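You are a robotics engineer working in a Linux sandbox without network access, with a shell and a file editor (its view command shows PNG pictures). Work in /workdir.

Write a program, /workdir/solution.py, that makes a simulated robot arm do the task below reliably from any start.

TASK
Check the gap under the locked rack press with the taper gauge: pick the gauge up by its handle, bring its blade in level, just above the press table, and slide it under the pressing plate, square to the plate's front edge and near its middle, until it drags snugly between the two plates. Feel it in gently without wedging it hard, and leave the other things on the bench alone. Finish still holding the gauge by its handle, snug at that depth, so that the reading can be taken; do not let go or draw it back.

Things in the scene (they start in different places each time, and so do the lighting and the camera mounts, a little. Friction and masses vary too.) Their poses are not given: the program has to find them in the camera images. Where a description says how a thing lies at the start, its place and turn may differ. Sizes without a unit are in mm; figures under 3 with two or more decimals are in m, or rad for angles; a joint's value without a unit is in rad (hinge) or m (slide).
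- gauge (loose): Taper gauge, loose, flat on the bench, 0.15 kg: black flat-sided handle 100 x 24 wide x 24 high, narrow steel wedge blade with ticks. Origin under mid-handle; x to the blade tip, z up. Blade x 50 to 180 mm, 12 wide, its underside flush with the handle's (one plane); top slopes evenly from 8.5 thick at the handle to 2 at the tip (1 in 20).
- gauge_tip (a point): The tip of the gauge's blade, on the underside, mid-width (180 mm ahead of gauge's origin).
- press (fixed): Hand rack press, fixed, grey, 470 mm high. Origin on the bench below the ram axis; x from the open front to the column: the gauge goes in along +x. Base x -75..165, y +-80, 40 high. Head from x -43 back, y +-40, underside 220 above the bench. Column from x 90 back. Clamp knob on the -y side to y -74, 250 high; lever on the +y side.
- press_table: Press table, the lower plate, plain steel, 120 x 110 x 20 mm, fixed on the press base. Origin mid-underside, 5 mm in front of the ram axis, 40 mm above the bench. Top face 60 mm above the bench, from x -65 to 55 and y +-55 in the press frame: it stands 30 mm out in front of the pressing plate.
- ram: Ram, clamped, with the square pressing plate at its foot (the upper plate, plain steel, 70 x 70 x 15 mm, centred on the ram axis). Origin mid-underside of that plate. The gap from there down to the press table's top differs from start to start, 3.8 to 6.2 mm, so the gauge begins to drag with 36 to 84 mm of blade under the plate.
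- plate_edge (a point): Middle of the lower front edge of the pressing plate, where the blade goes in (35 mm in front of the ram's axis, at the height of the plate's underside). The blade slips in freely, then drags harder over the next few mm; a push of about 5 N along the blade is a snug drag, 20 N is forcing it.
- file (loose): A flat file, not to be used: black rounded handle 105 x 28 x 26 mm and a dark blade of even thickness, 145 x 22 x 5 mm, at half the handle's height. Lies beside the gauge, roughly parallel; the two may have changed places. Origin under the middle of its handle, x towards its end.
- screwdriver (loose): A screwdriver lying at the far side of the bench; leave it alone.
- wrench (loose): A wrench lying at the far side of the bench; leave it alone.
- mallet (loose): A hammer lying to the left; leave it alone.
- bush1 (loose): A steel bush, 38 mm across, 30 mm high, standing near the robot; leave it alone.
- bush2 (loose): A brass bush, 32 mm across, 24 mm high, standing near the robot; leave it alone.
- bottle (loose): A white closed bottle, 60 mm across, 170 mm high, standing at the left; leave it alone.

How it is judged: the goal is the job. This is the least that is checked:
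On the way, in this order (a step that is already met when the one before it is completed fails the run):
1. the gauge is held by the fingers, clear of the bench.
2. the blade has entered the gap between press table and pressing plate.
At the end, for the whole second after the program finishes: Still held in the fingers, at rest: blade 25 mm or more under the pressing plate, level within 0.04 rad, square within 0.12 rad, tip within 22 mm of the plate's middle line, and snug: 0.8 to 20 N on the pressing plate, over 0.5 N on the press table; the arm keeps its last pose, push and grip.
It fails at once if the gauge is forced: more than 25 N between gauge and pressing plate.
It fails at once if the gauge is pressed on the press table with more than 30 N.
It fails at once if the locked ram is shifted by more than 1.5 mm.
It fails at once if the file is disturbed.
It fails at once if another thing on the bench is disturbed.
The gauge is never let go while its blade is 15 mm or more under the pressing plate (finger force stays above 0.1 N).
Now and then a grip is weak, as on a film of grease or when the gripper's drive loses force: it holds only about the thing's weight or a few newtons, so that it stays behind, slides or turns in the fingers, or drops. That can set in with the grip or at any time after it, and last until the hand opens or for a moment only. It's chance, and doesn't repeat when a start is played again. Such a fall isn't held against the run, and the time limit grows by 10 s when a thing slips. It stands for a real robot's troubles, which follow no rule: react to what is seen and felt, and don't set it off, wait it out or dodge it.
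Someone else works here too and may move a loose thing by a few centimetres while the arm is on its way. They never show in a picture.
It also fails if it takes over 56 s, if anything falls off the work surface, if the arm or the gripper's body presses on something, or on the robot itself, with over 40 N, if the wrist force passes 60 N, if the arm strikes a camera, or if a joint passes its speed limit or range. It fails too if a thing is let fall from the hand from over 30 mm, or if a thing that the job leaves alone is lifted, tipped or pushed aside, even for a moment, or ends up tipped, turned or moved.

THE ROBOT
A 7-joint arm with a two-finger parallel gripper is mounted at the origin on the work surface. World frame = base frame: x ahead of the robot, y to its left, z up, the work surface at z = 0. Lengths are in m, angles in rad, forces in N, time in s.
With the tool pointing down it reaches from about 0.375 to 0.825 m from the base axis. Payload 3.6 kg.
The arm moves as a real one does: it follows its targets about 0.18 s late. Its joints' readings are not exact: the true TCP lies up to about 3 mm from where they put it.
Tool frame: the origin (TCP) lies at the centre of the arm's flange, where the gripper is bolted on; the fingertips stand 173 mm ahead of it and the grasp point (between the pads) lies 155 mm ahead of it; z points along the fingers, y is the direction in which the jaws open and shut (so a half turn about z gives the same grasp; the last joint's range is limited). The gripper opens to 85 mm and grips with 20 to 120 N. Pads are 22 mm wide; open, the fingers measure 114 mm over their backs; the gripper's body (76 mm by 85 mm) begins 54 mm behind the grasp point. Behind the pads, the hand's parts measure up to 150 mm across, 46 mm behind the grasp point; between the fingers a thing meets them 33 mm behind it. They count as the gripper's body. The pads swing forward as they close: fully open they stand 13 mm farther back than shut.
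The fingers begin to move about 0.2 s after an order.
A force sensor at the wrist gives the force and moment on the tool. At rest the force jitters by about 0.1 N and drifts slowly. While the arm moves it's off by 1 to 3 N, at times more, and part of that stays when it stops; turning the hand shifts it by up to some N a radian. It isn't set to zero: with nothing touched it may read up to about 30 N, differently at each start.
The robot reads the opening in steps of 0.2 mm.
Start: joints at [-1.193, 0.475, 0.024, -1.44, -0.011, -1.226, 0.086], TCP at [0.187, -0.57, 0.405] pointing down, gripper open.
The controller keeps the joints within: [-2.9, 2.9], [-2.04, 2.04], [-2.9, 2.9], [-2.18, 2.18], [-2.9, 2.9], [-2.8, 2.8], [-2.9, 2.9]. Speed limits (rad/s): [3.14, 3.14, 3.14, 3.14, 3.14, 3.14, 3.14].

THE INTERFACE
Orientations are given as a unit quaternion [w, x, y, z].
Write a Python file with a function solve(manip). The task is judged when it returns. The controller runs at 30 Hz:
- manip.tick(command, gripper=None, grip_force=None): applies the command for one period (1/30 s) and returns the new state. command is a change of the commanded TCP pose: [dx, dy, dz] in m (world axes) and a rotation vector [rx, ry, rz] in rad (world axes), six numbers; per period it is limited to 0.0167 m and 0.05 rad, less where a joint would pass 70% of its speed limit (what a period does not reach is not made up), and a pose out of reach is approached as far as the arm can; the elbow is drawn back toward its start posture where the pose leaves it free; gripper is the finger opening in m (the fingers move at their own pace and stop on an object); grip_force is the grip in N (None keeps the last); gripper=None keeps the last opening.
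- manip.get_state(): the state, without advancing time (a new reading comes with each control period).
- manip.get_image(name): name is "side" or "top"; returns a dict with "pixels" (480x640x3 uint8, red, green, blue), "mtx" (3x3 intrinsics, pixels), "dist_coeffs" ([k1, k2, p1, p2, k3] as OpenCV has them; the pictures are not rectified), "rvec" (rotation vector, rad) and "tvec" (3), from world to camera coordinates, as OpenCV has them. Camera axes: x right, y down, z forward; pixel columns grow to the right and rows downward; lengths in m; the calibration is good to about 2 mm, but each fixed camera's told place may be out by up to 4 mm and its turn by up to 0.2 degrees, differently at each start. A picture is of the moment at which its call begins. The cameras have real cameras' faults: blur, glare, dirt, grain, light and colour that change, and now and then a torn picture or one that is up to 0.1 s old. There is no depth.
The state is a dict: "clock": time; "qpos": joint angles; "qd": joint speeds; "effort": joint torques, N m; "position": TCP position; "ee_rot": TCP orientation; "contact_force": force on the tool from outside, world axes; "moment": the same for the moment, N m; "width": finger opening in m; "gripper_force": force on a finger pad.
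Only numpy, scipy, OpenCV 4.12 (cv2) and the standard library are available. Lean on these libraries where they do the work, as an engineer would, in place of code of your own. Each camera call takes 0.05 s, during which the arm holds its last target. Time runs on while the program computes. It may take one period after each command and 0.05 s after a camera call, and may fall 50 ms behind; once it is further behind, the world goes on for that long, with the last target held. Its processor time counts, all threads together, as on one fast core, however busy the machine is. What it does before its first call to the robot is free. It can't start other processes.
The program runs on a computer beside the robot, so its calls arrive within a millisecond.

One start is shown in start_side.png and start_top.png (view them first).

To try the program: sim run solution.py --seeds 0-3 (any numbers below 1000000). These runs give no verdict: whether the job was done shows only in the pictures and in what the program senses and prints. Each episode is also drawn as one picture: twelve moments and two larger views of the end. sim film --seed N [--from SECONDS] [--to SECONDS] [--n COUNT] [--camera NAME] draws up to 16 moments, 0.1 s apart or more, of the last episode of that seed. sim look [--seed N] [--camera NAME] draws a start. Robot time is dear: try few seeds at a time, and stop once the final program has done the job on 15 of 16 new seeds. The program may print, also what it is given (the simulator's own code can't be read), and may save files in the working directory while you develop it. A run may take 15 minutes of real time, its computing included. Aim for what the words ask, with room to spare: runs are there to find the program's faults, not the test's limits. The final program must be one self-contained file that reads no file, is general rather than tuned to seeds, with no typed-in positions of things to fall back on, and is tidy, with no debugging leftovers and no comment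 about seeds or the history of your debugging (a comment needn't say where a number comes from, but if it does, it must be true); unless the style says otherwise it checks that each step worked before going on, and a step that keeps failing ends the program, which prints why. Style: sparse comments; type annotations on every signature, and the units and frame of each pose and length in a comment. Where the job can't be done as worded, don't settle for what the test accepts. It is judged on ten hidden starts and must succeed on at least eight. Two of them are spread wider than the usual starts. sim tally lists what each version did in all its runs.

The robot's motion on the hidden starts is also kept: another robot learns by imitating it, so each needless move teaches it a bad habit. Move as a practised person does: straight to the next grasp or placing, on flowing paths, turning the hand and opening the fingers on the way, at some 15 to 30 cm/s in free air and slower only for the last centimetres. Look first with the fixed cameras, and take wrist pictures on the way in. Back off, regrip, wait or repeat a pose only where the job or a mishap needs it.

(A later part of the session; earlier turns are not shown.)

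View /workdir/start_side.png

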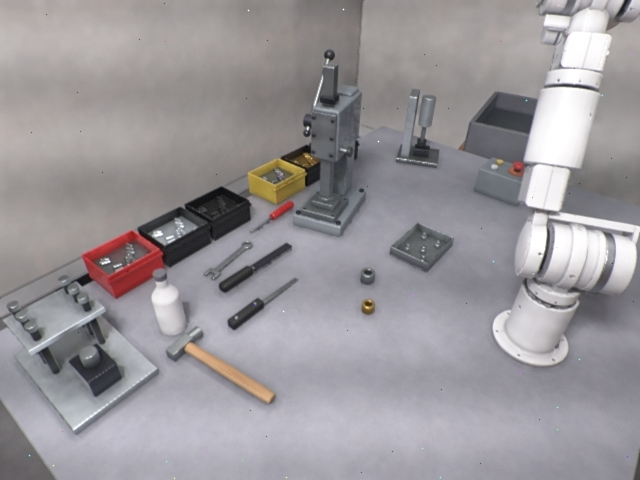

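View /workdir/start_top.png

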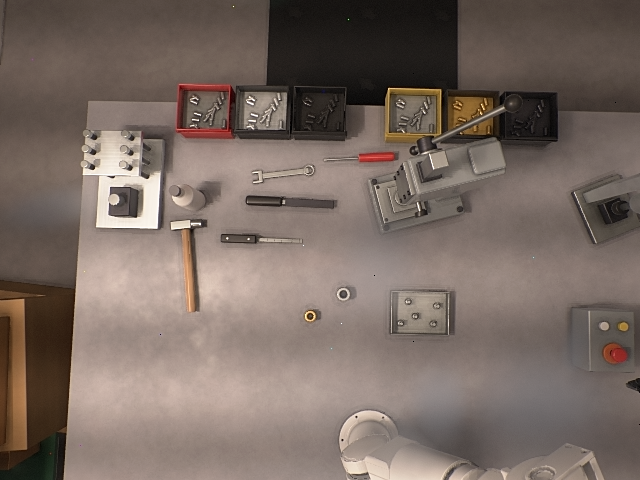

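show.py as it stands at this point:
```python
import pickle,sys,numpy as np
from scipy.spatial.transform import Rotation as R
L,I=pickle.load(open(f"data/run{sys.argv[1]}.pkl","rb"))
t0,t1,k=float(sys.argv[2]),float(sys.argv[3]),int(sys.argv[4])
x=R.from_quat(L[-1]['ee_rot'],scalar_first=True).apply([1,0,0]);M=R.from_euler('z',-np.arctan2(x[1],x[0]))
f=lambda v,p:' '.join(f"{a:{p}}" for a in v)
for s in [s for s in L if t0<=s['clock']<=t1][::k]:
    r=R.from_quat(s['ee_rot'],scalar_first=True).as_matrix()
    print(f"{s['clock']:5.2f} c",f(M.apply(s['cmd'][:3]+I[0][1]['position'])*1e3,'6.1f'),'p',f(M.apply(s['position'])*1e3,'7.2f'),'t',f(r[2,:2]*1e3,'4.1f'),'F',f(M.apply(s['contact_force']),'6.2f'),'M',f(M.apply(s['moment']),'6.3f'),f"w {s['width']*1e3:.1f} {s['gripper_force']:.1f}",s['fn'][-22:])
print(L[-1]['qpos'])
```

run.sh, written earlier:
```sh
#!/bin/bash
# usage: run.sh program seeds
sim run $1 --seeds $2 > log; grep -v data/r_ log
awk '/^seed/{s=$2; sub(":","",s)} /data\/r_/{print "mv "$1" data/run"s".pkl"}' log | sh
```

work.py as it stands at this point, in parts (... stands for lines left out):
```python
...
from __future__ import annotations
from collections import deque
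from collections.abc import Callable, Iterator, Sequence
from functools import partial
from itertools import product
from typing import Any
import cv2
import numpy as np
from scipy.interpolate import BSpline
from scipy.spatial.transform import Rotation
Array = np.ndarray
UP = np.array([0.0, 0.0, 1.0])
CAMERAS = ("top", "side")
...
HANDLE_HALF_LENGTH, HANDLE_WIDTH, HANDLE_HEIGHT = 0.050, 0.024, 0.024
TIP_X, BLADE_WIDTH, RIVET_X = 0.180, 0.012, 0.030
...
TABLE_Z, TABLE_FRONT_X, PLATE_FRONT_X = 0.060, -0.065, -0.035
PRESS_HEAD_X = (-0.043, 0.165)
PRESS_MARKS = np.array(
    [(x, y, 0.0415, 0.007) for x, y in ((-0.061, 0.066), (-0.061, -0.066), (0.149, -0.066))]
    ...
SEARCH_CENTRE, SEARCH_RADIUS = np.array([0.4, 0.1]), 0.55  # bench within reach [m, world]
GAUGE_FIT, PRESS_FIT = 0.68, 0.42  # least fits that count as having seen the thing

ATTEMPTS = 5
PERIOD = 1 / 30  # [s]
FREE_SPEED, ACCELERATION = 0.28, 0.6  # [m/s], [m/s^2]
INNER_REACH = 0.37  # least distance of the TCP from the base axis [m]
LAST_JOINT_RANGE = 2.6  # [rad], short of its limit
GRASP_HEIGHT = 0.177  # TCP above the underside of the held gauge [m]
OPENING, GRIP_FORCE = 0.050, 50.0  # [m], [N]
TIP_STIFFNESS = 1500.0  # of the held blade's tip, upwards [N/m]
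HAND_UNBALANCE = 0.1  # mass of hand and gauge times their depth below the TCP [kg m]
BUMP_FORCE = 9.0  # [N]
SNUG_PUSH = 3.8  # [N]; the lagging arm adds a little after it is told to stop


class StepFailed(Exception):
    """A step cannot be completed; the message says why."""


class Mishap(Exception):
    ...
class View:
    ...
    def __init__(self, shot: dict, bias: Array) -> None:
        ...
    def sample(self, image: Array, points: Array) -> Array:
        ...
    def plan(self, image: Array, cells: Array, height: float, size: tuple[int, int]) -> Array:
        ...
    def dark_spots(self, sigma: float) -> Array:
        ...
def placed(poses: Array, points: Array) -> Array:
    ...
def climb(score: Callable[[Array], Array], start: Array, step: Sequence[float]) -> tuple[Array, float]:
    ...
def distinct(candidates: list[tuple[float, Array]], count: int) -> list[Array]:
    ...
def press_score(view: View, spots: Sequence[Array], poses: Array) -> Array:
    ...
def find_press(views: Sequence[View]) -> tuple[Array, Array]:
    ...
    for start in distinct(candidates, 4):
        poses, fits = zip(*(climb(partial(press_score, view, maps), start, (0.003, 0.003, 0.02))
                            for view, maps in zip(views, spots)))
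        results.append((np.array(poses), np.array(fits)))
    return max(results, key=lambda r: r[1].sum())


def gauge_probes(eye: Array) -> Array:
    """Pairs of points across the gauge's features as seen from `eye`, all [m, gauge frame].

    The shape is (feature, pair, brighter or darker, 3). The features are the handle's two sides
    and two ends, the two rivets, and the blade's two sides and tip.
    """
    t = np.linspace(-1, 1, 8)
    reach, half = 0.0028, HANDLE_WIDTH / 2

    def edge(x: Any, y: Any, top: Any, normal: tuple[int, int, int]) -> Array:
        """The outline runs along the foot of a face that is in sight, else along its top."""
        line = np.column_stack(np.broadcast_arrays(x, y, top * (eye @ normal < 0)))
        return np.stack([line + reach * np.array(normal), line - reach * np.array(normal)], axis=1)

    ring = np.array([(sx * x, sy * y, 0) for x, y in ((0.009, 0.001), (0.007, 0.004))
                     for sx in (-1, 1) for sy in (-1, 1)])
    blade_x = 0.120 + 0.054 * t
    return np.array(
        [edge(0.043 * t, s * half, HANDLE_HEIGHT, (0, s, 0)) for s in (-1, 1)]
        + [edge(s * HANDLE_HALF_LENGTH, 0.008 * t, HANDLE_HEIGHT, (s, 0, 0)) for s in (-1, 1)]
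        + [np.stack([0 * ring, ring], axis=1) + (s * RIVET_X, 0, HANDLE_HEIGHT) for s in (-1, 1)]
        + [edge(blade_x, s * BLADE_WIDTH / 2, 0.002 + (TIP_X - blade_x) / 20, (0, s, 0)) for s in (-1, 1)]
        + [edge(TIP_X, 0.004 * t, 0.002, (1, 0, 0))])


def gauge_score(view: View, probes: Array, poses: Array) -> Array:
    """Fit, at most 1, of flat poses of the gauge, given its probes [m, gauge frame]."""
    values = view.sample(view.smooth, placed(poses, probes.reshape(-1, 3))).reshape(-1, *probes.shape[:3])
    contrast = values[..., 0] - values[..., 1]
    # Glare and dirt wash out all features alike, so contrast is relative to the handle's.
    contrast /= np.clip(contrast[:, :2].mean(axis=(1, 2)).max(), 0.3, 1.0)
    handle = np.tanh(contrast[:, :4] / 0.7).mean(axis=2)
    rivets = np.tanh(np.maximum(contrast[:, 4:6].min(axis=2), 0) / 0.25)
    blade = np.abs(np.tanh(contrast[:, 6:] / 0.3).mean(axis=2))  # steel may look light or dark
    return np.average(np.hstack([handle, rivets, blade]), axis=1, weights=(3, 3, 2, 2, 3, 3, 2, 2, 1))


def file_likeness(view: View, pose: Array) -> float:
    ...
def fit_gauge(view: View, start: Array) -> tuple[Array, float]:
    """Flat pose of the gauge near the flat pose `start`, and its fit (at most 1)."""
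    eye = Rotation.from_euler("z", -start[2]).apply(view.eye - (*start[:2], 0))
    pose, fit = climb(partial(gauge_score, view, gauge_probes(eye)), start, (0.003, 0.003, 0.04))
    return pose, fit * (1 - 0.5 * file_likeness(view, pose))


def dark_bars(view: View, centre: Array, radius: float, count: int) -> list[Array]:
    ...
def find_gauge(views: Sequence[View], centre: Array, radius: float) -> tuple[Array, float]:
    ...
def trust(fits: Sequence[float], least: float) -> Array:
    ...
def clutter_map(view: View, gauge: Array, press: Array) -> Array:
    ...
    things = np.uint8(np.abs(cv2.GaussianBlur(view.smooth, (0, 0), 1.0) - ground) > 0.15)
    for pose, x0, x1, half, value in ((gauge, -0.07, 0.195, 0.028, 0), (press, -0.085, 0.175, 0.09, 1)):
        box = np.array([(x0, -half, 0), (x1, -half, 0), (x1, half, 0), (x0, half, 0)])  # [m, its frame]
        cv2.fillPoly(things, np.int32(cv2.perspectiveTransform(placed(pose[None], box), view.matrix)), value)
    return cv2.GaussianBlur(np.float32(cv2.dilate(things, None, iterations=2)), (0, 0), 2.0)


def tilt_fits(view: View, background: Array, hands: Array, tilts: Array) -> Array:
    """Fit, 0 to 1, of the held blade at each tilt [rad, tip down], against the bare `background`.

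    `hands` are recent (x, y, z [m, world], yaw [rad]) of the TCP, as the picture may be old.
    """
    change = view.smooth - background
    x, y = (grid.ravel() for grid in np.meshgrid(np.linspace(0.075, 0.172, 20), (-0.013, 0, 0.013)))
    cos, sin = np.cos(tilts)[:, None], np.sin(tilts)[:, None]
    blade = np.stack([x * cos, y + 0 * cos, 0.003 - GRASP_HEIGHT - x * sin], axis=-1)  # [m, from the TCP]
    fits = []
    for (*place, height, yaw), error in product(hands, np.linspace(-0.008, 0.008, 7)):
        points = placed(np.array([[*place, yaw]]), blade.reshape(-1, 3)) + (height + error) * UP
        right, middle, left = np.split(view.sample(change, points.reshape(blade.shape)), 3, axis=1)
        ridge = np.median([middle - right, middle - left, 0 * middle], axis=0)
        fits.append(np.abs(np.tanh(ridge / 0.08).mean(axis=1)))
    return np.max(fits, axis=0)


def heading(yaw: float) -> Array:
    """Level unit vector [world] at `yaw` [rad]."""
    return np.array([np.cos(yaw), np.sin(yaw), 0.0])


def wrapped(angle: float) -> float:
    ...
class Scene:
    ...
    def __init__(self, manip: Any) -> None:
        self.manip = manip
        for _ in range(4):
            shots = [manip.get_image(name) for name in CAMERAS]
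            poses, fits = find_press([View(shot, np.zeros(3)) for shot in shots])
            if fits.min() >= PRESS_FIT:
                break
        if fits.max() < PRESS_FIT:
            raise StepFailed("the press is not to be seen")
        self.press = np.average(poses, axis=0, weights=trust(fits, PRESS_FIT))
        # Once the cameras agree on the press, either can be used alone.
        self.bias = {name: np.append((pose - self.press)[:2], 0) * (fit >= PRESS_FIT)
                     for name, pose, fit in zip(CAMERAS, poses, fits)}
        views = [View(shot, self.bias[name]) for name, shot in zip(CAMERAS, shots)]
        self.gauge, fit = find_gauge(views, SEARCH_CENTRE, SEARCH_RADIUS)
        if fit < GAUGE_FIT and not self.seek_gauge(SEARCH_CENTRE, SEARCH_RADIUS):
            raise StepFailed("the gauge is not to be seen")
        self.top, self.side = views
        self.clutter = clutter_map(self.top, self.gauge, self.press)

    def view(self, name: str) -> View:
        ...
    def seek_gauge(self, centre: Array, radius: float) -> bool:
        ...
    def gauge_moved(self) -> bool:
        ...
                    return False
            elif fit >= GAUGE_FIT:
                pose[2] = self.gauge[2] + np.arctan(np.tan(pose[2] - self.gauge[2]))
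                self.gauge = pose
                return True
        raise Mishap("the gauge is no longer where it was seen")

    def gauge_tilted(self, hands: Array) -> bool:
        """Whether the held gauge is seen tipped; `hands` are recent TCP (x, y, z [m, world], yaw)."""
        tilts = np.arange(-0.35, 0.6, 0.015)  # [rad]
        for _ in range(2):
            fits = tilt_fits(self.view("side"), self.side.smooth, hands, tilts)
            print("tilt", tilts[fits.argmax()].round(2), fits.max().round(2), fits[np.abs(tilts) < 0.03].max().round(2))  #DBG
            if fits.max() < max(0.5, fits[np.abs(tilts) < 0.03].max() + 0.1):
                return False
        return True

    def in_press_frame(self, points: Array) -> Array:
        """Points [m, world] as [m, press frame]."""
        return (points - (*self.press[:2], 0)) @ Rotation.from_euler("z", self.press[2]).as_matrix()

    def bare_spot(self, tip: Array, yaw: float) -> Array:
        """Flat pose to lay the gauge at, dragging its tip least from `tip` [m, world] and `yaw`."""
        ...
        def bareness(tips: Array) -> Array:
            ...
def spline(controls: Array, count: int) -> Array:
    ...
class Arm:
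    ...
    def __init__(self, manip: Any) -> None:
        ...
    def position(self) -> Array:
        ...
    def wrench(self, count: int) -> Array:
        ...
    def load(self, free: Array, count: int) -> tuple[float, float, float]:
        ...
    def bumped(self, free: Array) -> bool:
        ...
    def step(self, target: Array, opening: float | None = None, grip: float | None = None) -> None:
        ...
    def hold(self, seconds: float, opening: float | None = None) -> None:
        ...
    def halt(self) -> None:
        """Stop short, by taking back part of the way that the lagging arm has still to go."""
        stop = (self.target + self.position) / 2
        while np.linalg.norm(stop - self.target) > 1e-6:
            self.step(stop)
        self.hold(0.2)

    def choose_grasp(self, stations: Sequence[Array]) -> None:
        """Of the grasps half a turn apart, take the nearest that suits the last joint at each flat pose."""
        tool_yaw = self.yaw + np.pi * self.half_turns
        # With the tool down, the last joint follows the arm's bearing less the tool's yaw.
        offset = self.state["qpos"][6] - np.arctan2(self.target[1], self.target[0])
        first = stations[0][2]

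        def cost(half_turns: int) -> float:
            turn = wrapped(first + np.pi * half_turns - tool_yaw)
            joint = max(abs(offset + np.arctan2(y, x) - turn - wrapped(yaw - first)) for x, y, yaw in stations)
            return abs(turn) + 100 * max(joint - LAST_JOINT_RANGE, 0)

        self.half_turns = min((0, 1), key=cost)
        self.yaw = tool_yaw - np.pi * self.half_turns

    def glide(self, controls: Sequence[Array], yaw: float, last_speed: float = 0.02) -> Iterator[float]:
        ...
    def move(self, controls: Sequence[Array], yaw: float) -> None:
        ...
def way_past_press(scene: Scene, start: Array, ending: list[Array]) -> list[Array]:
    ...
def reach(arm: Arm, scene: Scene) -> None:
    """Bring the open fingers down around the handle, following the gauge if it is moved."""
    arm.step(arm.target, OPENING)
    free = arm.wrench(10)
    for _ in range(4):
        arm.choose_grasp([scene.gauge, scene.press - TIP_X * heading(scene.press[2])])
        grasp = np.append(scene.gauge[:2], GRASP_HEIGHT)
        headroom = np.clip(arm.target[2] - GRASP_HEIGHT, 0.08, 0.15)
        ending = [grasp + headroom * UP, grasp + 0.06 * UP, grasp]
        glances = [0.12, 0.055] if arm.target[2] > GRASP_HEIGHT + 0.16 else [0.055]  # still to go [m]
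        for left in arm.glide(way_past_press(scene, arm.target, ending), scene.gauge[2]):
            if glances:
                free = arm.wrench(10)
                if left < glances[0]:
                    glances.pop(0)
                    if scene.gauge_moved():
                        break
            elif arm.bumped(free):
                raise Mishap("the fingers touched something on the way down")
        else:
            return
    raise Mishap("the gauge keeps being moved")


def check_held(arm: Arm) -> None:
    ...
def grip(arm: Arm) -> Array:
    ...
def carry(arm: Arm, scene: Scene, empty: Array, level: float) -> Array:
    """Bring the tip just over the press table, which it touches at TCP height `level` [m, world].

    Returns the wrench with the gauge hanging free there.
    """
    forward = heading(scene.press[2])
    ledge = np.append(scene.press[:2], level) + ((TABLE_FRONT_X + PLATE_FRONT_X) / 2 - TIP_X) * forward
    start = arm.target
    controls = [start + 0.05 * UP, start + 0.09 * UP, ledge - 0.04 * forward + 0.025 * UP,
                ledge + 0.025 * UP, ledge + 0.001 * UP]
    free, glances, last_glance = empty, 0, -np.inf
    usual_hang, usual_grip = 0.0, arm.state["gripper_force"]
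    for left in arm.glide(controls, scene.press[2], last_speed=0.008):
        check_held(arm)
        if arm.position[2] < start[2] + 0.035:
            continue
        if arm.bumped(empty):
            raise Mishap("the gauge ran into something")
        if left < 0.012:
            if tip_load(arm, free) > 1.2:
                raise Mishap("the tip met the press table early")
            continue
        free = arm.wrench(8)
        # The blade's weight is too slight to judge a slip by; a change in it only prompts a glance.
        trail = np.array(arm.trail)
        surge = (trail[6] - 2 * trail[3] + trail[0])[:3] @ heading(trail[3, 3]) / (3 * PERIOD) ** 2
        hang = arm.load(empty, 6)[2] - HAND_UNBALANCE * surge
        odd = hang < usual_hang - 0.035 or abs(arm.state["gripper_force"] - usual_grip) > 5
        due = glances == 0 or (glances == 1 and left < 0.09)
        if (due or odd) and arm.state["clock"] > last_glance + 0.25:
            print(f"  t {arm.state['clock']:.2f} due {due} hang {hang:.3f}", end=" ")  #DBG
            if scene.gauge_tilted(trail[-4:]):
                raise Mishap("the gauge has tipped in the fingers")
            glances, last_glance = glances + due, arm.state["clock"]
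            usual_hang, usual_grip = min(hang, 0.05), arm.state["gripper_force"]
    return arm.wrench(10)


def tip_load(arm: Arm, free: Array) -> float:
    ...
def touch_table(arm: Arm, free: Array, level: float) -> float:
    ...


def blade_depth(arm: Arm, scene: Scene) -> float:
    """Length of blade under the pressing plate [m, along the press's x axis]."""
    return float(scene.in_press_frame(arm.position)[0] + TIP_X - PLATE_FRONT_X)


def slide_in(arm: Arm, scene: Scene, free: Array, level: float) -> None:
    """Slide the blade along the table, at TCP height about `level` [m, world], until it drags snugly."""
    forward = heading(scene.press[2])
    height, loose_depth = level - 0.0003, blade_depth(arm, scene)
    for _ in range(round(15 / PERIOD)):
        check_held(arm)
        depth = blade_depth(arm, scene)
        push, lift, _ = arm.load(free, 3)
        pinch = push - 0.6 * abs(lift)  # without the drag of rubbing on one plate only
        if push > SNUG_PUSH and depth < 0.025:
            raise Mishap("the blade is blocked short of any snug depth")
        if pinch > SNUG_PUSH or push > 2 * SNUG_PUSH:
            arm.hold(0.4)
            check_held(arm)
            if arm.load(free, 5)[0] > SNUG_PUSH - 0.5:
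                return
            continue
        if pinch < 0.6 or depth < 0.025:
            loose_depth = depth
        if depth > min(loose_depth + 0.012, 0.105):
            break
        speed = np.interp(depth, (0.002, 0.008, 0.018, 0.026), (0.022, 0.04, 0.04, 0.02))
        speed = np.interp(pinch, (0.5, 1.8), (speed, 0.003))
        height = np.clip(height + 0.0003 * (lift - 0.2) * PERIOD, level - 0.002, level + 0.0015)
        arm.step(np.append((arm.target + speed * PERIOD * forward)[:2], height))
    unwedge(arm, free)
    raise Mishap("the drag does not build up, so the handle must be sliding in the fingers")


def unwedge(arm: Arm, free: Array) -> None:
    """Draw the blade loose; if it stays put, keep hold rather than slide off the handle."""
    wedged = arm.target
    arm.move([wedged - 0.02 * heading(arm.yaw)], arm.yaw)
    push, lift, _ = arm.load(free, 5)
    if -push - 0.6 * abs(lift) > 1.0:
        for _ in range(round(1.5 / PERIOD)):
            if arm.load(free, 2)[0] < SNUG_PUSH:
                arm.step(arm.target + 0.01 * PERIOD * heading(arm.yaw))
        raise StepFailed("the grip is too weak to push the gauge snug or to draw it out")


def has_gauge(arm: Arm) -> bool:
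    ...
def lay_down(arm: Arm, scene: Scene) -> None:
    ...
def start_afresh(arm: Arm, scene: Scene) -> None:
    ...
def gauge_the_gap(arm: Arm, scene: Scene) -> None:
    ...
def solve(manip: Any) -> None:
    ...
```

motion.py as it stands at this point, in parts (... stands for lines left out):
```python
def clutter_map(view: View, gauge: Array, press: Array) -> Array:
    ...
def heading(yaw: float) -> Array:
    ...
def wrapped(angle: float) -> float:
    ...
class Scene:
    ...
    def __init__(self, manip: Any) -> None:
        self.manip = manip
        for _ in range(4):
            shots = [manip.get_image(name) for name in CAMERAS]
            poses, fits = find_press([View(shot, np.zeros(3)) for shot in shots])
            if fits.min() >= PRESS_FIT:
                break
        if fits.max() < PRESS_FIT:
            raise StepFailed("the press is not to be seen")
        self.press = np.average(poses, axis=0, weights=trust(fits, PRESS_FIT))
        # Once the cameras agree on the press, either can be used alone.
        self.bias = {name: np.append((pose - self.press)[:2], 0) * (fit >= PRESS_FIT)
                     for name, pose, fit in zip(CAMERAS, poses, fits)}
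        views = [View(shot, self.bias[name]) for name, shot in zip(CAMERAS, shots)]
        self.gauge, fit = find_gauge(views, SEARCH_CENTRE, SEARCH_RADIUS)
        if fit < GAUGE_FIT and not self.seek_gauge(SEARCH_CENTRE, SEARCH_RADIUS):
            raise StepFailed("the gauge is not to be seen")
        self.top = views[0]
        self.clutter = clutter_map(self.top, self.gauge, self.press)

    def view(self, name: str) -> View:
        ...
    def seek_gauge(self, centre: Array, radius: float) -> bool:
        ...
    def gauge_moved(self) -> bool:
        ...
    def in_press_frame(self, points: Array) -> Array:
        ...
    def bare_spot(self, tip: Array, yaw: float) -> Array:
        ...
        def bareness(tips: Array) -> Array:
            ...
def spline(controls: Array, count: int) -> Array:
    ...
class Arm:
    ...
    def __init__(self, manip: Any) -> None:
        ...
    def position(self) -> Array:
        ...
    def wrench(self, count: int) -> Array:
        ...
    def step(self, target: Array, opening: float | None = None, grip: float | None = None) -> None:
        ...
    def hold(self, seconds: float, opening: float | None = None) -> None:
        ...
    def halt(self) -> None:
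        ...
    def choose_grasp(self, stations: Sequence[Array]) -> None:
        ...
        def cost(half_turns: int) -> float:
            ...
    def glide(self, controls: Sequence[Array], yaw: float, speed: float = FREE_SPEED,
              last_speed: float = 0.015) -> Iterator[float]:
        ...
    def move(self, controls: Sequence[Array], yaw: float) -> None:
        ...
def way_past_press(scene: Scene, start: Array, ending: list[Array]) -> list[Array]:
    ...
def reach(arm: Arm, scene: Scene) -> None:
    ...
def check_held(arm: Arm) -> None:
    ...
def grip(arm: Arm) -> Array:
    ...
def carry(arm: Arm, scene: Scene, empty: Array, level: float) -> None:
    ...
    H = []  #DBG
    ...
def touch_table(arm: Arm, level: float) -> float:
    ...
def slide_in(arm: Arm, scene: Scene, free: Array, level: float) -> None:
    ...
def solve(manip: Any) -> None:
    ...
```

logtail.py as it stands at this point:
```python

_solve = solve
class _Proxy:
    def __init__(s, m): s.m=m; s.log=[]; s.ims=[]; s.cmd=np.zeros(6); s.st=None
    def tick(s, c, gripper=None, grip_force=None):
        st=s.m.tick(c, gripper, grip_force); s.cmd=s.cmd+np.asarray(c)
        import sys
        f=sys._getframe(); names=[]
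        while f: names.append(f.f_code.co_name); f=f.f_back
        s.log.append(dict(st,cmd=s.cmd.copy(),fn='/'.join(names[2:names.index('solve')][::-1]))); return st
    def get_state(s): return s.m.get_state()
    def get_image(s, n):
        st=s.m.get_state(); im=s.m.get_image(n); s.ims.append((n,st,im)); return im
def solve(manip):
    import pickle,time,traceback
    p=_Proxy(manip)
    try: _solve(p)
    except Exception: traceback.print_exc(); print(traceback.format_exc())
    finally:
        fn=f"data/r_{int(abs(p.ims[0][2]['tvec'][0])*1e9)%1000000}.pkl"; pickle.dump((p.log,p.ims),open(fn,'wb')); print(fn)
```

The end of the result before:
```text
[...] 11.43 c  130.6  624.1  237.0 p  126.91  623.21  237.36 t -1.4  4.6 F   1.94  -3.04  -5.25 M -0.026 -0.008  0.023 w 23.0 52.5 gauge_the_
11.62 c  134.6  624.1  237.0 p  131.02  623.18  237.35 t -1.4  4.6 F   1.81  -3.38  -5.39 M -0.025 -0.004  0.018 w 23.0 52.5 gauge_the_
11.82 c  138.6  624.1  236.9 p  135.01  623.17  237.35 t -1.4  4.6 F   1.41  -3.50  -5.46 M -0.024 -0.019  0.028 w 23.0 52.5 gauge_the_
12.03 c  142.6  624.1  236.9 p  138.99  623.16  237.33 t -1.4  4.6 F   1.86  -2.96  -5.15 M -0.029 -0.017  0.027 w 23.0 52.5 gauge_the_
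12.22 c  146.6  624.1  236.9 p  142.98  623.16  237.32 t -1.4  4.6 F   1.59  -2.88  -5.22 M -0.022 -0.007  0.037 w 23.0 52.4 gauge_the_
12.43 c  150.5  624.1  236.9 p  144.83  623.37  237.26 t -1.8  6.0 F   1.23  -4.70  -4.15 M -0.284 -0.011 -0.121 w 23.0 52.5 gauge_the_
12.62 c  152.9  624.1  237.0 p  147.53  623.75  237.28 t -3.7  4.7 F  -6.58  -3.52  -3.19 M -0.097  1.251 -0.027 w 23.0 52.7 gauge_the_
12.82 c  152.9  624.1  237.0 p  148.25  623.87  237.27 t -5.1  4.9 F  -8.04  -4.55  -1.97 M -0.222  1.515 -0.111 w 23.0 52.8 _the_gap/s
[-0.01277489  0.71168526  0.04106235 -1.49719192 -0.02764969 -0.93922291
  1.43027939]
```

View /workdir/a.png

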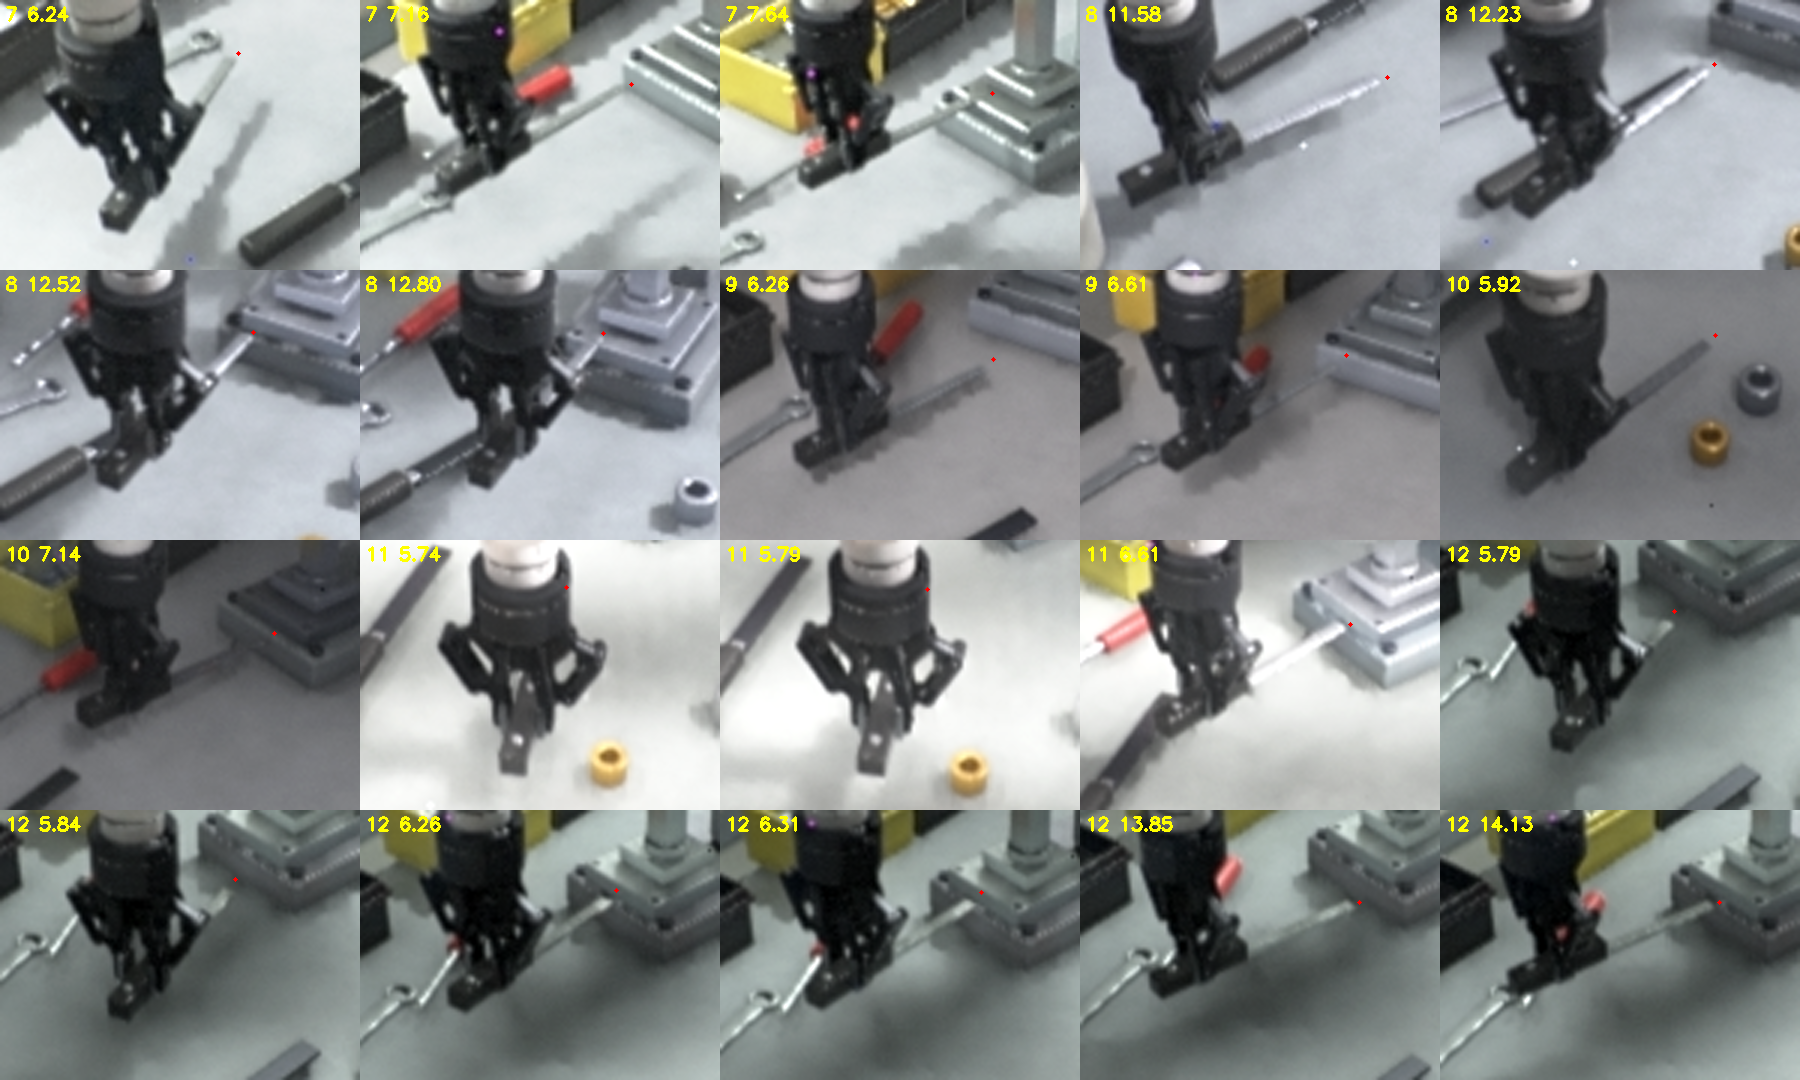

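```bash
cd /workdir; cp data/run12.pkl data/run12a.pkl; ./run.sh dev.py 12; python3 - <<'E'
import pickle,numpy as np
for sd in list(range(1,13))+['12a']:
    L,I=pickle.load(open(f"data/run{sd}.pkl","rb"))
    i=[i for i,s in enumerate(L) if 'carry' in s['fn']][0]
    print(sd,'z',round(L[i]['position'][2]*1e3,1),'Fz',[round(L[j]['contact_force'][2]-L[i-5]['contact_force'][2]) for j in range(i-3,i+3)],'g',[round(s['gripper_force'],1) for s in L[i:i+16:2]],round(L[-1]['gripper_force'],1))
E
```

```text
seed 12: ran (24.51 s, 0.41 s of it while the program computed)
  peaks (forces smoothed over 0.04 s; joint_speed as a share of its limit): {'wrist_N': 7.09, 'joint_speed': 0.23}
  printed:
    room 0.214 0.422
    glance side [-4.  2.  8.] 0.88
    glance side [-4.00e+00  2.00e+00  3.15e+03] 0.7
      t 5.80 due True hang 0.039 tilt 0.12 0.75 0.51
    tilt 0.15 0.68 0.58
    Mishap at 5.8 s: the gauge has tipped in the fingers.
    lay [ 0.591  0.174 -1.309]
    seek [ 0.591  0.175 -1.316] 0.88
    glance side [-3.  0.  7.] 0.88
      t 11.64 due True hang 0.013 tilt 0.19 0.62 0.33
    tilt 0.12 0.98 0.77
    Mishap at 11.6 s: the gauge has tipped in the fingers.
    lay [ 0.591  0.175 -1.316]
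    seek [ 0.592  0.175 -1.327] 0.87
    glance side [-4.  2. 12.] 0.73
      t 17.51 due True hang 0.040 tilt 0.22 0.46 0.33
      t 17.89 due True hang 0.044 tilt 0.03 0.73 0.73
    touch -0.07
    Snug at about 56 mm, pushing 6.6 N.
    lift -0.23
seed 12 drawn, picture: /workdir/pics/film_28_12.png
1 run
1 z 177.2 Fz [1, -1, 7, 4, 3, 2] g [61.8, 61.8, 61.2, 61.1, 61.1, 61.1, 61.1, 61.1] 61.6
2 z 177.0 Fz [0, 1, 18, 1, 2, 0] g [61.7, 61.6, 61.5, 61.4, 61.4, 61.4, 61.4, 61.4] 61.6
3 z 177.4 Fz [1, -1, 9, 2, 2, 0] g [61.2, 61.1, 60.9, 60.9, 60.8, 60.8, 60.8, 60.9] 61.2
4 z 177.4 Fz [1, -1, 11, 2, 3, 1] g [60.9, 60.7, 60.3, 60.3, 60.2, 60.2, 60.2, 60.3] 60.5
5 z 176.9 Fz [0, -2, -2, -2, -1, -2] g [61.9, 61.9, 61.8, 61.8, 42.1, 38.7, 64.7, 64.7] 65.6
6 z 177.4 Fz [3, -2, 14, 3, 2, 0] g [61.1, 60.7, 60.5, 60.5, 60.5, 60.5, 60.5, 60.5] 61.0
7 z 177.1 Fz [1, 1, 19, 3, 3, 2] g [52.1, 52.1, 51.7, 51.6, 51.6, 51.6, 51.6, 51.6] 51.5
8 z 177.7 Fz [1, 0, 1, 2, 1, 0] g [51.8, 51.8, 51.5, 51.4, 51.4, 51.4, 51.4, 51.4] 51.8
9 z 177.4 Fz [-1, 1, 11, 5, 0, 2] g [53.2, 52.9, 52.9, 52.5, 52.4, 52.4, 52.4, 52.4] 52.8
10 z 177.2 Fz [0, 0, -1, 0, 2, 0] g [51.3, 51.3, 51.2, 51.2, 51.2, 51.2, 51.2, 51.2] 51.3
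11 z 177.4 Fz [0, -1, 10, 4, 2, -1] g [51.7, 51.2, 51.0, 51.0, 51.0, 51.0, 51.0, 51.0] 50.9
12 z 176.8 Fz [0, 0, -1, -2, 0, -2] g [51.6, 51.6, 51.6, 51.6, 51.6, 51.6, 51.6, 51.6] 51.8
12a z 176.8 Fz [0, 0, -1, -1, -1, -2] g [51.6, 51.6, 51.4, 51.3, 30.7, 55.4, 55.4, 55.4] 52.4
```

```bash
cd /workdir; sim tally | tail -5; python3 - <<'E'
s=open('work.py').read()
def rep(a,b):
    global s
    assert s.count(a)==1,(a,s.count(a)); s=s.replace(a,b)
a=s.index("def tilt_fits");b=s.index("def heading")
s=s[:a]+'''def tilt_fits(view: View, hand: Array, tilts: Array) -> Array:
    """Fit of the held gauge at each tilt [rad, tip down]; `hand` is the TCP's x, y, z [m, world], yaw.

    It rests mostly on the handle's tail, as the hand often hides the blade.
    """
    turn = Rotation.from_euler("z", hand[3])
    origin = hand[:3] - GRASP_HEIGHT * UP
    probes = gauge_probes(turn.inv().apply(view.eye - origin), (-0.046, -0.022))
    pivot = 0.7 * HANDLE_HEIGHT * UP  # middle of the pads' hold [m, gauge frame]
    rotations = (turn * Rotation.from_euler("y", tilts[:, None])).as_matrix()
    points = (probes.reshape(-1, 3) - pivot) @ rotations.swapaxes(1, 2) + pivot + origin
    errors = np.array(list(product(np.linspace(-0.004, 0.004, 4), repeat=3)))  # [m]
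    scores = gauge_score(view, np.concatenate(points + errors[:, None, None]), HELD_WEIGHTS)
    return scores.reshape(len(errors), -1).max(axis=0)


'''+s[b:]
rep("def gauge_probes(eye: Array) -> Array:","def gauge_probes(eye: Array, span: tuple[float, float]) -> Array:")
rep('''The features are the handle's two sides
    and two ends, the two rivets, and the blade's two sides and tip.''','''The features are the handle's two sides
    (over x in `span`), its tail and front, the tail and front rivets, the blade's two sides and its tip.''')
rep("edge(0.043 * t, s * half","edge(np.linspace(*span, len(t)), s * half")
rep('''def gauge_score(view: View, probes: Array, poses: Array) -> Array:
    """Fit, at most 1, of flat poses of the gauge, given its probes [m, gauge frame]."""
    values = view.sample(view.smooth, placed(poses, probes.reshape(-1, 3))).reshape(-1, *probes.shape[:3])
''','''def gauge_score(view: View, probes: Array, weights: Sequence[float]) -> Array:
    """Fit, at most 1, of each of n placings of the gauge's probes (n, m, 3) [m, world]."""
    values = view.sample(view.smooth, probes).reshape(len(probes), len(weights), -1, 2)
''')
rep("weights=(3, 3, 2, 2, 3, 3, 2, 2, 1))","weights=weights)")
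rep('''    pose, fit = climb(partial(gauge_score, view, gauge_probes(eye)), start, (0.003, 0.003, 0.04))
''','''    probes = gauge_probes(eye, (-0.043, 0.043)).reshape(-1, 3)
    pose, fit = climb(lambda poses: gauge_score(view, placed(poses, probes), LYING_WEIGHTS),
                      start, (0.003, 0.003, 0.04))
''')
rep("the thing\n\nATT","the thing\nLYING_WEIGHTS = (3, 3, 2, 2, 3, 3, 2, 2, 1)  # of the features in gauge_probes\nHELD_WEIGHTS = (2, 2, 3, 0, 3, 0, 1, 1, 0)\n\nATT")
rep("GRASP_HEIGHT = 0.177","GRASP_HEIGHT = 0.181")
open('work.py','w').write(s)
E
cat > tt.py <<'E'
import pickle,sys,time,work
from work import *
work.GRASP_HEIGHT=float(sys.argv[1])
tilts=np.arange(-.3,.61,.1);print(' '*8,tilts.round(1))
for sd in sys.argv[2:]:
  L,I=pickle.load(open(f"data/run{sd}.pkl","rb"))
  class M:
    def get_image(s,n): return I[n=='side'][2]
  sc=Scene(M())
  for n,s,im in I[2:]:
    l=[l for l in L if l['clock']<=s['clock']+1e-6]
    if not l or 'carry' not in l[-1]['fn'] or n!='side':continue
    y=Rotation.from_quat(s['ee_rot'],scalar_first=True).as_euler('xyz')[2];y-=np.pi*(y>0)
    v=View(im,sc.bias[n]);t=time.time();f=tilt_fits(v,np.r_[s['position'],y],tilts)
    print(f"{sd:>3} {s['clock']:5.2f}",' '.join(f"{a:4.2f}" for a in f),f"{(time.time()-t)*1e3:.0f}ms")
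E
python3 tt.py .177 7 8 9 10 11 12a 12
```

```text
version 2, grab.py: 12 runs, on seeds 2-13; peak wrist force 0 N, highest fall 0 mm, largest shift of a thing to be left alone 0 mm
version 3, dev.py: 1 runs, on seeds 0; peak wrist force 7 N, highest fall 0 mm, largest shift of a thing to be left alone 0 mm
version 4, dev.py: 6 runs, on seeds 1-6; peak wrist force 9 N, highest fall 0 mm, largest shift of a thing to be left alone 0 mm
version 5, dev.py: 7 runs, on seeds 7-12; peak wrist force 10 N, highest fall 0 mm, largest shift of a thing to be left alone 0 mm
The program as it stands hasn't run.
         [-0.3 -0.2 -0.1  0.   0.1  0.2  0.3  0.4  0.5  0.6]
  7  6.24 0.77 0.77 0.78 0.84 0.74 0.66 0.53 0.48 0.38 0.30 4ms
  7  7.16 0.61 0.64 0.66 0.67 0.65 0.59 0.52 0.39 0.31 0.26 7ms
  7  7.64 0.72 0.73 0.72 0.75 0.61 0.56 0.47 0.43 0.32 0.21 11ms
  8 11.58 0.73 0.76 0.77 0.87 0.85 0.75 0.64 0.51 0.47 0.40 4ms
  8 12.23 0.76 0.79 0.85 0.86 0.78 0.75 0.50 0.46 0.33 0.26 3ms
  8 12.52 0.71 0.77 0.77 0.74 0.74 0.71 0.47 0.42 0.33 0.26 3ms
  8 12.80 0.73 0.75 0.76 0.79 0.75 0.74 0.53 0.41 0.35 0.32 3ms
  9  6.26 0.74 0.76 0.77 0.78 0.73 0.70 0.53 0.46 0.35 0.26 3ms
  9  6.61 0.76 0.80 0.81 0.76 0.71 0.67 0.56 0.52 0.41 0.33 3ms
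 10  5.92 0.74 0.78 0.76 0.86 0.70 0.70 0.65 0.45 0.38 0.33 3ms
 10  7.14 0.61 0.69 0.69 0.74 0.69 0.70 0.47 0.40 0.30 0.20 4ms
 11  5.74 0.83 0.83 0.82 0.81 0.79 0.79 0.57 0.47 0.33 0.32 4ms
 11  5.79 0.83 0.84 0.81 0.82 0.84 0.82 0.66 0.52 0.34 0.28 3ms
 11  6.61 0.63 0.63 0.69 0.69 0.54 0.52 0.41 0.38 0.29 0.26 3ms
12a  5.79 0.77 0.80 0.78 0.76 0.76 0.73 0.55 0.48 0.36 0.31 3ms
12a  5.84 0.78 0.79 0.76 0.79 0.77 0.72 0.54 0.46 0.38 0.26 3ms
12a  6.26 0.74 0.75 0.76 0.78 0.73 0.71 0.51 0.45 0.38 0.27 3ms
12a  6.31 0.68 0.77 0.75 0.70 0.68 0.62 0.47 0.41 0.32 0.23 4ms
12a 13.85 0.71 0.73 0.75 0.80 0.77 0.58 0.48 0.40 0.34 0.30 4ms
12a 14.13 0.55 0.59 0.64 0.68 0.74 0.72 0.46 0.45 0.39 0.33 4ms
 12  5.80 0.78 0.80 0.76 0.79 0.81 0.74 0.54 0.47 0.37 0.31 3ms
 12  5.85 0.79 0.79 0.79 0.77 0.82 0.74 0.55 0.47 0.37 0.34 3ms
 12 11.64 0.81 0.80 0.78 0.79 0.84 0.78 0.54 0.47 0.39 0.32 3ms
 12 11.69 0.79 0.79 0.79 0.80 0.81 0.78 0.54 0.48 0.38 0.33 3ms
 12 17.51 0.81 0.80 0.78 0.81 0.84 0.78 0.55 0.43 0.35 0.31 3ms
 12 17.89 0.77 0.74 0.79 0.84 0.75 0.73 0.51 0.47 0.40 0.27 3ms
```

```bash
cd /workdir; python3 - <<'E'
s=open('work.py').read()
def rep(a,b):
    global s
    assert s.count(a)==1,(a,s.count(a)); s=s.replace(a,b)
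a=s.index("    def gauge_tilted");b=s.index("    def in_press_frame")
s=s[:a]+'''    def gauge_tilted(self, hand: Array) -> bool:
        """Whether the held gauge is plainly tipped; `hand` is the TCP's x, y, z [m, world] and yaw."""
        fits = tilt_fits(self.view("side"), hand, np.arange(0, 0.85, 0.1))
        print("tilt", fits.round(2))  #DBG
        return bool(fits[2:].max() > max(0.55, fits[0] + 0.15))

'''+s[b:]
rep("        self.top, self.side = views\n","        self.top = views[0]\n")
rep("scene.gauge_tilted(trail[-4:])","scene.gauge_tilted(trail[-1])")
rep('''        if arm.position[2] < start[2] + 0.035:
            continue
''','''        if glances == 0 and arm.position[2] < start[2] + 0.052:
            continue
''')
rep("odd = hang < usual_hang - 0.035 or abs(arm.state[\"gripper_force\"] - usual_grip) > 5","odd = hang < usual_hang - 0.035 or abs(arm.state[\"gripper_force\"] - usual_grip) > 2")
rep("[start + 0.05 * UP, start + 0.09 * UP,","[start + 0.06 * UP, start + 0.095 * UP,")
rep('''            return abs(turn) + 100 * max(joint - LAST_JOINT_RANGE, 0)''','''            return abs(turn) + 100 * (joint > LAST_JOINT_RANGE - spare)''')
rep('''def choose_grasp(self, stations: Sequence[Array]) -> None:
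        """Of the grasps half a turn apart, take the nearest that suits the last joint at each flat pose."""''','''def choose_grasp(self, stations: Sequence[Array], spare: float) -> None:
        """Of the two grasps, take the nearer that leaves the last joint `spare` [rad] at each flat pose."""''')
rep("LAST_JOINT_RANGE = 2.6  # [rad], short of its limit","LAST_JOINT_RANGE = 2.9  # [rad]")
rep('''    for _ in range(4):
        arm.choose_grasp([scene.gauge, scene.press - TIP_X * heading(scene.press[2])])
''','''    for spare in (0.4, 0.2, 0.2, 0.2):  # more at first, so that a nudge does not change the grasp
        arm.choose_grasp([scene.gauge, scene.press - TIP_X * heading(scene.press[2])], spare)
''')
rep("SNUG_PUSH = 3.8  # [N]; the lagging arm adds a little after it is told to stop","SNUG_PUSH = 4.3  # [N]; the lagging arm adds a little after it is told to stop")
a=s.index("def slide_in");b=s.index("def unwedge")
s=s[:a]+'''def slide_in(arm: Arm, scene: Scene, free: Array, level: float) -> None:
    """Slide the blade along the table, at TCP height about `level` [m, world], until it drags snugly."""
    forward = heading(scene.press[2])
    height, loose_depth = level - 0.0003, blade_depth(arm, scene)

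    def advance(speed: float, most_lead: float) -> None:
        """Go on at `speed` [m/s], the target at most `most_lead` [m] ahead of the lagging arm."""
        shift = min(speed * PERIOD, most_lead - (arm.target - arm.position) @ forward)
        arm.step(np.append((arm.target + shift * forward)[:2], height))

    for _ in range(round(15 / PERIOD)):
        check_held(arm)
        depth = blade_depth(arm, scene)
        push, lift, _ = arm.load(free, 2)
        pinch = push - 0.5 * abs(lift)  # without the drag of rubbing on one plate only
        if push > SNUG_PUSH and depth < 0.025:
            raise Mishap("the blade is blocked short of any snug depth")
        if push > SNUG_PUSH and (pinch > SNUG_PUSH - 1 or push > 2 * SNUG_PUSH):
            advance(0.0, 0.0008)
            arm.hold(0.4)
            check_held(arm)
            if arm.load(free, 5)[0] > SNUG_PUSH - 0.7:
                return
            continue
        if pinch < 0.5 or depth < 0.025:
            loose_depth = depth
        if depth > min(loose_depth + 0.012, 0.105):
            break
        speed = np.interp(depth, (0.002, 0.008, 0.018, 0.026), (0.022, 0.04, 0.04, 0.018))
        height = np.clip(height + 0.0003 * (lift - 0.2) * PERIOD, level - 0.002, level + 0.0015)
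        # A joint that sticks and then catches up would wedge the blade by the whole lead.
        advance(np.interp(pinch, (0.5, 1.8), (speed, 0.004)), np.interp(pinch, (0.6, 1.4), (0.008, 0.002)))
    unwedge(arm, free)
    raise Mishap("the drag does not build up, so the handle must be sliding in the fingers")


'''+s[b:]
open('work.py','w').write(s)
t=open('logtail.py').read()
t=t.replace('''        st=s.m.tick(c, gripper, grip_force); s.cmd''','''        if FAULT and s.log:
            fn,n,dur,w=FAULT
            if s.st is None and sum(fn in l['fn'] for l in s.log)>=n: s.st=0; print("FAULT on",s.log[-1]['clock'])
            if s.st is not None and s.st>=0:
                s.st+=1
                if gripper: s.st=-1
                elif s.st>dur: s.st=-1; gripper=0.0
                else: gripper=w
        st=s.m.tick(c, gripper, grip_force); s.cmd''').replace("_solve = solve","FAULT=None\n_solve = solve")
open('logtail.py','w').write(t)
E
cat work.py logtail.py > dev.py; ./run.sh dev.py 5;  ./run.sh dev.py 8; echo "FAULT=('carry',1,9999,0.0237)" >> dev.py; ./run.sh dev.py 13; python3 show.py 13 5.3 9 4
```

```text
seed 5: ran (12.87 s, 0.21 s of it while the program computed)
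  peaks (forces smoothed over 0.04 s; joint_speed as a share of its limit): {'wrist_N': 6.98, 'joint_speed': 0.36}
  printed:
    room 0.232 0.407
    glance side [-1.  1.  7.] 0.94
    glance side [-1.  1.  0.] 0.94
      t 5.88 due True hang 0.004 tilt [0.89 0.78 0.67 0.53 0.47 0.39 0.27 0.16 0.12]
      t 6.26 due True hang 0.010 tilt [0.79 0.74 0.69 0.54 0.49 0.41 0.39 0.36 0.26]
    touch -0.27
    Snug at about 42 mm, pushing 6.8 N.
    lift -0.3
seed 5 drawn, picture: /workdir/pics/film_29_5.png
1 run
seed 8: ran (49.98 s, 0.42 s of it while the program computed)
  peaks (forces smoothed over 0.04 s; joint_speed as a share of its limit): {'wrist_N': 30.85, 'joint_speed': 0.36}; upsets: ['gauge was moved 16 mm at 4.2 s']
  printed:
    room 0.164 0.374
    glance side [  8.  15. -10.] 0.83
    glance side [0. 0. 0.] 0.84
      t 6.70 due True hang 0.031 tilt [0.81 0.84 0.79 0.75 0.53 0.47 0.42 0.36 0.23]
      t 7.45 due True hang 0.018 tilt [0.79 0.82 0.71 0.67 0.52 0.33 0.25 0.23 0.23]
    Mishap at 8.6 s: the tip met the press table early.
    lay [ 0.492  0.217 -1.39 ]
    seek [0.491 0.217 1.742] 0.7
    glance side [0. 1. 0.] 0.7
      t 16.45 due True hang -0.037 tilt [0.44 0.5  0.47 0.48 0.56 0.57 0.56 0.52 0.45]
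      t 17.30 due True hang -0.030 tilt [0.75 0.77 0.68 0.64 0.48 0.36 0.27 0.2  0.13]
    Mishap at 21.8 s: the tip does not bear on the press table.
    lay [ 0.492  0.217 -1.39 ]
    seek [0.491 0.212 1.758] 0.88
    glance side [0. 1. 0.] 0.87
      t 29.52 due True hang -0.003 tilt [0.56 0.52 0.45 0.43 0.4  0.37 0.35 0.34 0.32]
      t 29.84 due False hang -0.041 tilt [ 0.42  0.29  0.06  0.02 -0.09 -0.05 -0.01  0.01  0.02]
      t 30.12 due False hang -0.082 tilt [0.34 0.34 0.44 0.41 0.39 0.35 0.31 0.39 0.38]
      t 30.41 due True hang -0.114 tilt [0.41 0.41 0.37 0.34 0.3  0.25 0.19 0.13 0.09]
      t 30.69 due False hang -0.150 tilt [0.33 0.34 0.33 0.29 0.33 0.32 0.33 0.36 0.37]
      t 31.27 due False hang -0.186 tilt [0.73 0.76 0.71 0.67 0.56 0.27 0.25 0.34 0.32]
    touch -2.76
    Mishap at 35.0 s: the blade is not level.
    lay [ 0.492  0.217 -1.39 ]
    seek [ 0.492  0.213 -1.4  ] 0.81
    glance side [-1.00e+00  1.00e+00  3.13e+03] 0.69
      t 41.41 due True hang 0.031 tilt [0.82 0.78 0.75 0.73 0.53 0.37 0.31 0.29 0.3 ]
      t 41.69 due True hang 0.012 tilt [0.84 0.8  0.79 0.77 0.54 0.35 0.28 0.27 0.24]
    touch -0.53
    Snug at about 76 mm, pushing 5.0 N.
    lift 1.49
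seed 8 drawn, picture: /workdir/pics/film_30_8.png
1 run
seed 13: ran (13.48 s, 0.23 s of it while the program computed)
  peaks (forces smoothed over 0.04 s; joint_speed as a share of its limit): {'wrist_N': 5.11, 'joint_speed': 0.27}; upsets: ['gauge was moved 32 mm at 3.6 s']
  printed:
    room 0.28 0.37
    glance side [-18. -27.  -9.] 0.8
    glance side [-0.00e+00 -1.00e+00  3.13e+03] 0.69
    FAULT on 5.9667
      t 6.53 due True hang 0.024 tilt [0.75 0.69 0.7  0.67 0.54 0.43 0.37 0.32 0.24]
      t 7.32 due True hang 0.012 tilt [0.81 0.74 0.67 0.54 0.48 0.38 0.26 0.23 0.26]
      t 7.67 due False hang -0.031 tilt [0.78 0.72 0.64 0.47 0.41 0.33 0.28 0.22 0.19]
    touch -2.31
    Snug at about 31 mm, pushing 4.5 N.
    lift 0.86
seed 13 drawn, picture: /workdir/pics/film_31_13.png
1 run
 5.30 c -380.4  422.7  186.7 p -381.04  421.65  197.33 t -3.1  4.5 F -12.06  -2.77   3.02 M -0.044  0.104 -0.064 w 50.0 0.0 ge_the_gap/reach/glide
 5.43 c -380.4  422.7  182.4 p -380.74  421.69  189.66 t -2.3  4.5 F -11.80  -3.38   3.31 M -0.032  0.100 -0.058 w 50.0 0.0 ge_the_gap/reach/glide
 5.57 c -380.4  422.7  180.9 p -380.53  421.61  184.52 t -1.8  4.7 F -11.49  -2.61   3.50 M -0.035  0.102 -0.056 w 50.0 0.0 gauge_the_gap/grip
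 5.70 c -380.4  422.7  180.9 p -379.99  421.18  181.77 t -1.0  6.0 F -11.86  -2.72   3.07 M -0.036  0.108 -0.064 w 50.0 0.0 gauge_the_gap/grip
 5.83 c -380.4  422.7  180.9 p -379.33  420.62  180.68 t -0.1  7.8 F -11.55  -3.41   3.41 M  0.022  0.121 -0.062 w 31.7 0.4 gauge_the_gap/grip
 5.97 c -380.4  422.7  181.6 p -380.05  421.57  181.20 t -2.1  3.4 F -11.95  -3.36   5.79 M -0.053  0.075 -0.039 w 22.8 51.3 ge_the_gap/carry/glide
 6.10 c -380.4  422.7  190.9 p -380.03  421.49  181.61 t -1.8  5.0 F -12.12  -3.27   2.29 M -0.055  0.123 -0.047 w 22.8 50.9 ge_the_gap/carry/glide
 6.23 c -380.3  423.0  210.9 p -379.72  421.23  186.35 t  0.4 11.0 F -11.47  -2.89   2.02 M -0.072  0.122 -0.059 w 23.7 15.4 ge_the_gap/carry/glide
 6.37 c -379.1  426.0  237.8 p -379.97  422.10  204.59 t -0.0  8.7 F -11.35  -2.56   2.04 M -0.059  0.138 -0.054 w 23.7 15.2 ge_the_gap/carry/glide
 6.50 c -374.6  437.5  256.3 p -380.39  424.13  228.67 t -0.4  6.7 F -11.73  -2.62   1.85 M -0.052  0.116 -0.069 w 23.7 15.2 ge_the_gap/carry/glide
 6.68 c -365.4  460.9  265.2 p -377.64  434.86  252.75 t -1.1  5.5 F -11.46  -3.88   1.97 M -0.088  0.137 -0.055 w 23.7 15.2 ge_the_gap/carry/glide
 6.82 c -352.2  494.2  268.9 p -369.41  453.18  264.05 t -0.7  5.7 F -11.63  -2.76   3.22 M -0.091  0.139 -0.022 w 23.7 15.2 ge_the_gap/carry/glide
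 6.95 c -338.0  528.7  269.9 p -357.73  482.66  270.50 t -1.7  3.1 F -12.05  -4.12   1.88 M -0.052  0.135 -0.009 w 23.7 15.2 ge_the_gap/carry/glide
 7.08 c -322.9  562.9  269.7 p -344.07  515.98  272.72 t -1.8  3.0 F -11.44  -3.03   1.73 M -0.033  0.142  0.018 w 23.7 15.2 ge_the_gap/carry/glide
 7.22 c -307.7  594.5  268.8 p -329.51  550.03  273.12 t -2.3  2.3 F -12.48  -2.88   2.21 M -0.004  0.123  0.037 w 23.7 15.2 ge_the_gap/carry/glide
 7.40 c -293.1  620.3  267.8 p -308.25  593.23  272.18 t -3.9 -0.3 F -12.24  -2.08   2.85 M  0.065  0.167  0.072 w 23.7 15.2 ge_the_gap/carry/glide
 7.53 c -279.0  639.8  266.9 p -291.61  615.64  271.59 t -2.6  0.9 F  -9.78  -2.32   3.19 M  0.055  0.011  0.088 w 23.7 15.2 ge_the_gap/carry/glide
 7.67 c -265.7  652.7  265.1 p -281.63  632.89  270.59 t -3.8  0.6 F -11.82  -2.87   2.96 M  0.013  0.158  0.087 w 23.7 15.2 ge_the_gap/carry/glide
 7.85 c -255.2  659.4  261.2 p -264.38  650.39  266.92 t -2.3  2.8 F -12.01  -2.83   2.44 M  0.026  0.156  0.099 w 23.7 15.2 ge_the_gap/carry/glide
 7.98 c -249.3  661.6  255.4 p -255.99  656.61  263.02 t -1.3  5.0 F -11.59  -2.59   2.05 M  0.013  0.149  0.087 w 23.7 15.2 ge_the_gap/carry/glide
 8.12 c -247.2  662.0  250.2 p -250.66  660.08  258.09 t -1.6  4.3 F -11.31  -3.14   2.10 M  0.017  0.133  0.096 w 23.7 15.2 ge_the_gap/carry/glide
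 8.25 c -246.5  662.1  246.5 p -248.48  661.89  253.84 t -3.0  1.4 F -11.71  -2.78   2.12 M  0.015  0.151  0.092 w 23.7 15.2 ge_the_gap/carry/glide
 8.38 c -246.3  662.1  244.1 p -247.32  661.58  249.03 t -2.3  3.1 F -11.94  -2.58   1.99 M -0.006  0.138  0.080 w 23.7 15.2 ge_the_gap/carry/glide
 8.52 c -246.2  662.1  242.5 p -246.76  661.34  245.81 t -1.9  3.9 F -11.96  -2.80   2.05 M -0.001  0.134  0.079 w 23.7 15.2 ge_the_gap/carry/glide
 8.65 c -246.2  662.1  241.8 p -246.46  661.23  243.75 t -1.6  4.2 F -11.73  -2.71   2.23 M  0.006  0.145  0.084 w 23.7 15.2 ge_the_gap/touch_table
 8.78 c -246.2  662.1  241.1 p -246.29  661.20  242.62 t -1.5  4.4 F -11.74  -2.71   2.48 M -0.002  0.151  0.072 w 23.7 15.2 ge_the_gap/touch_table
 8.92 c -246.2  662.1  240.4 p -246.19  661.19  241.82 t -1.5  4.4 F -11.74  -3.13   2.02 M  0.000  0.151  0.089 w 23.7 15.2 ge_the_gap/touch_table
[ 0.18103401  0.79056455  0.06354646 -1.33049181 -0.04783546 -1.02505247
  1.96517774]
```

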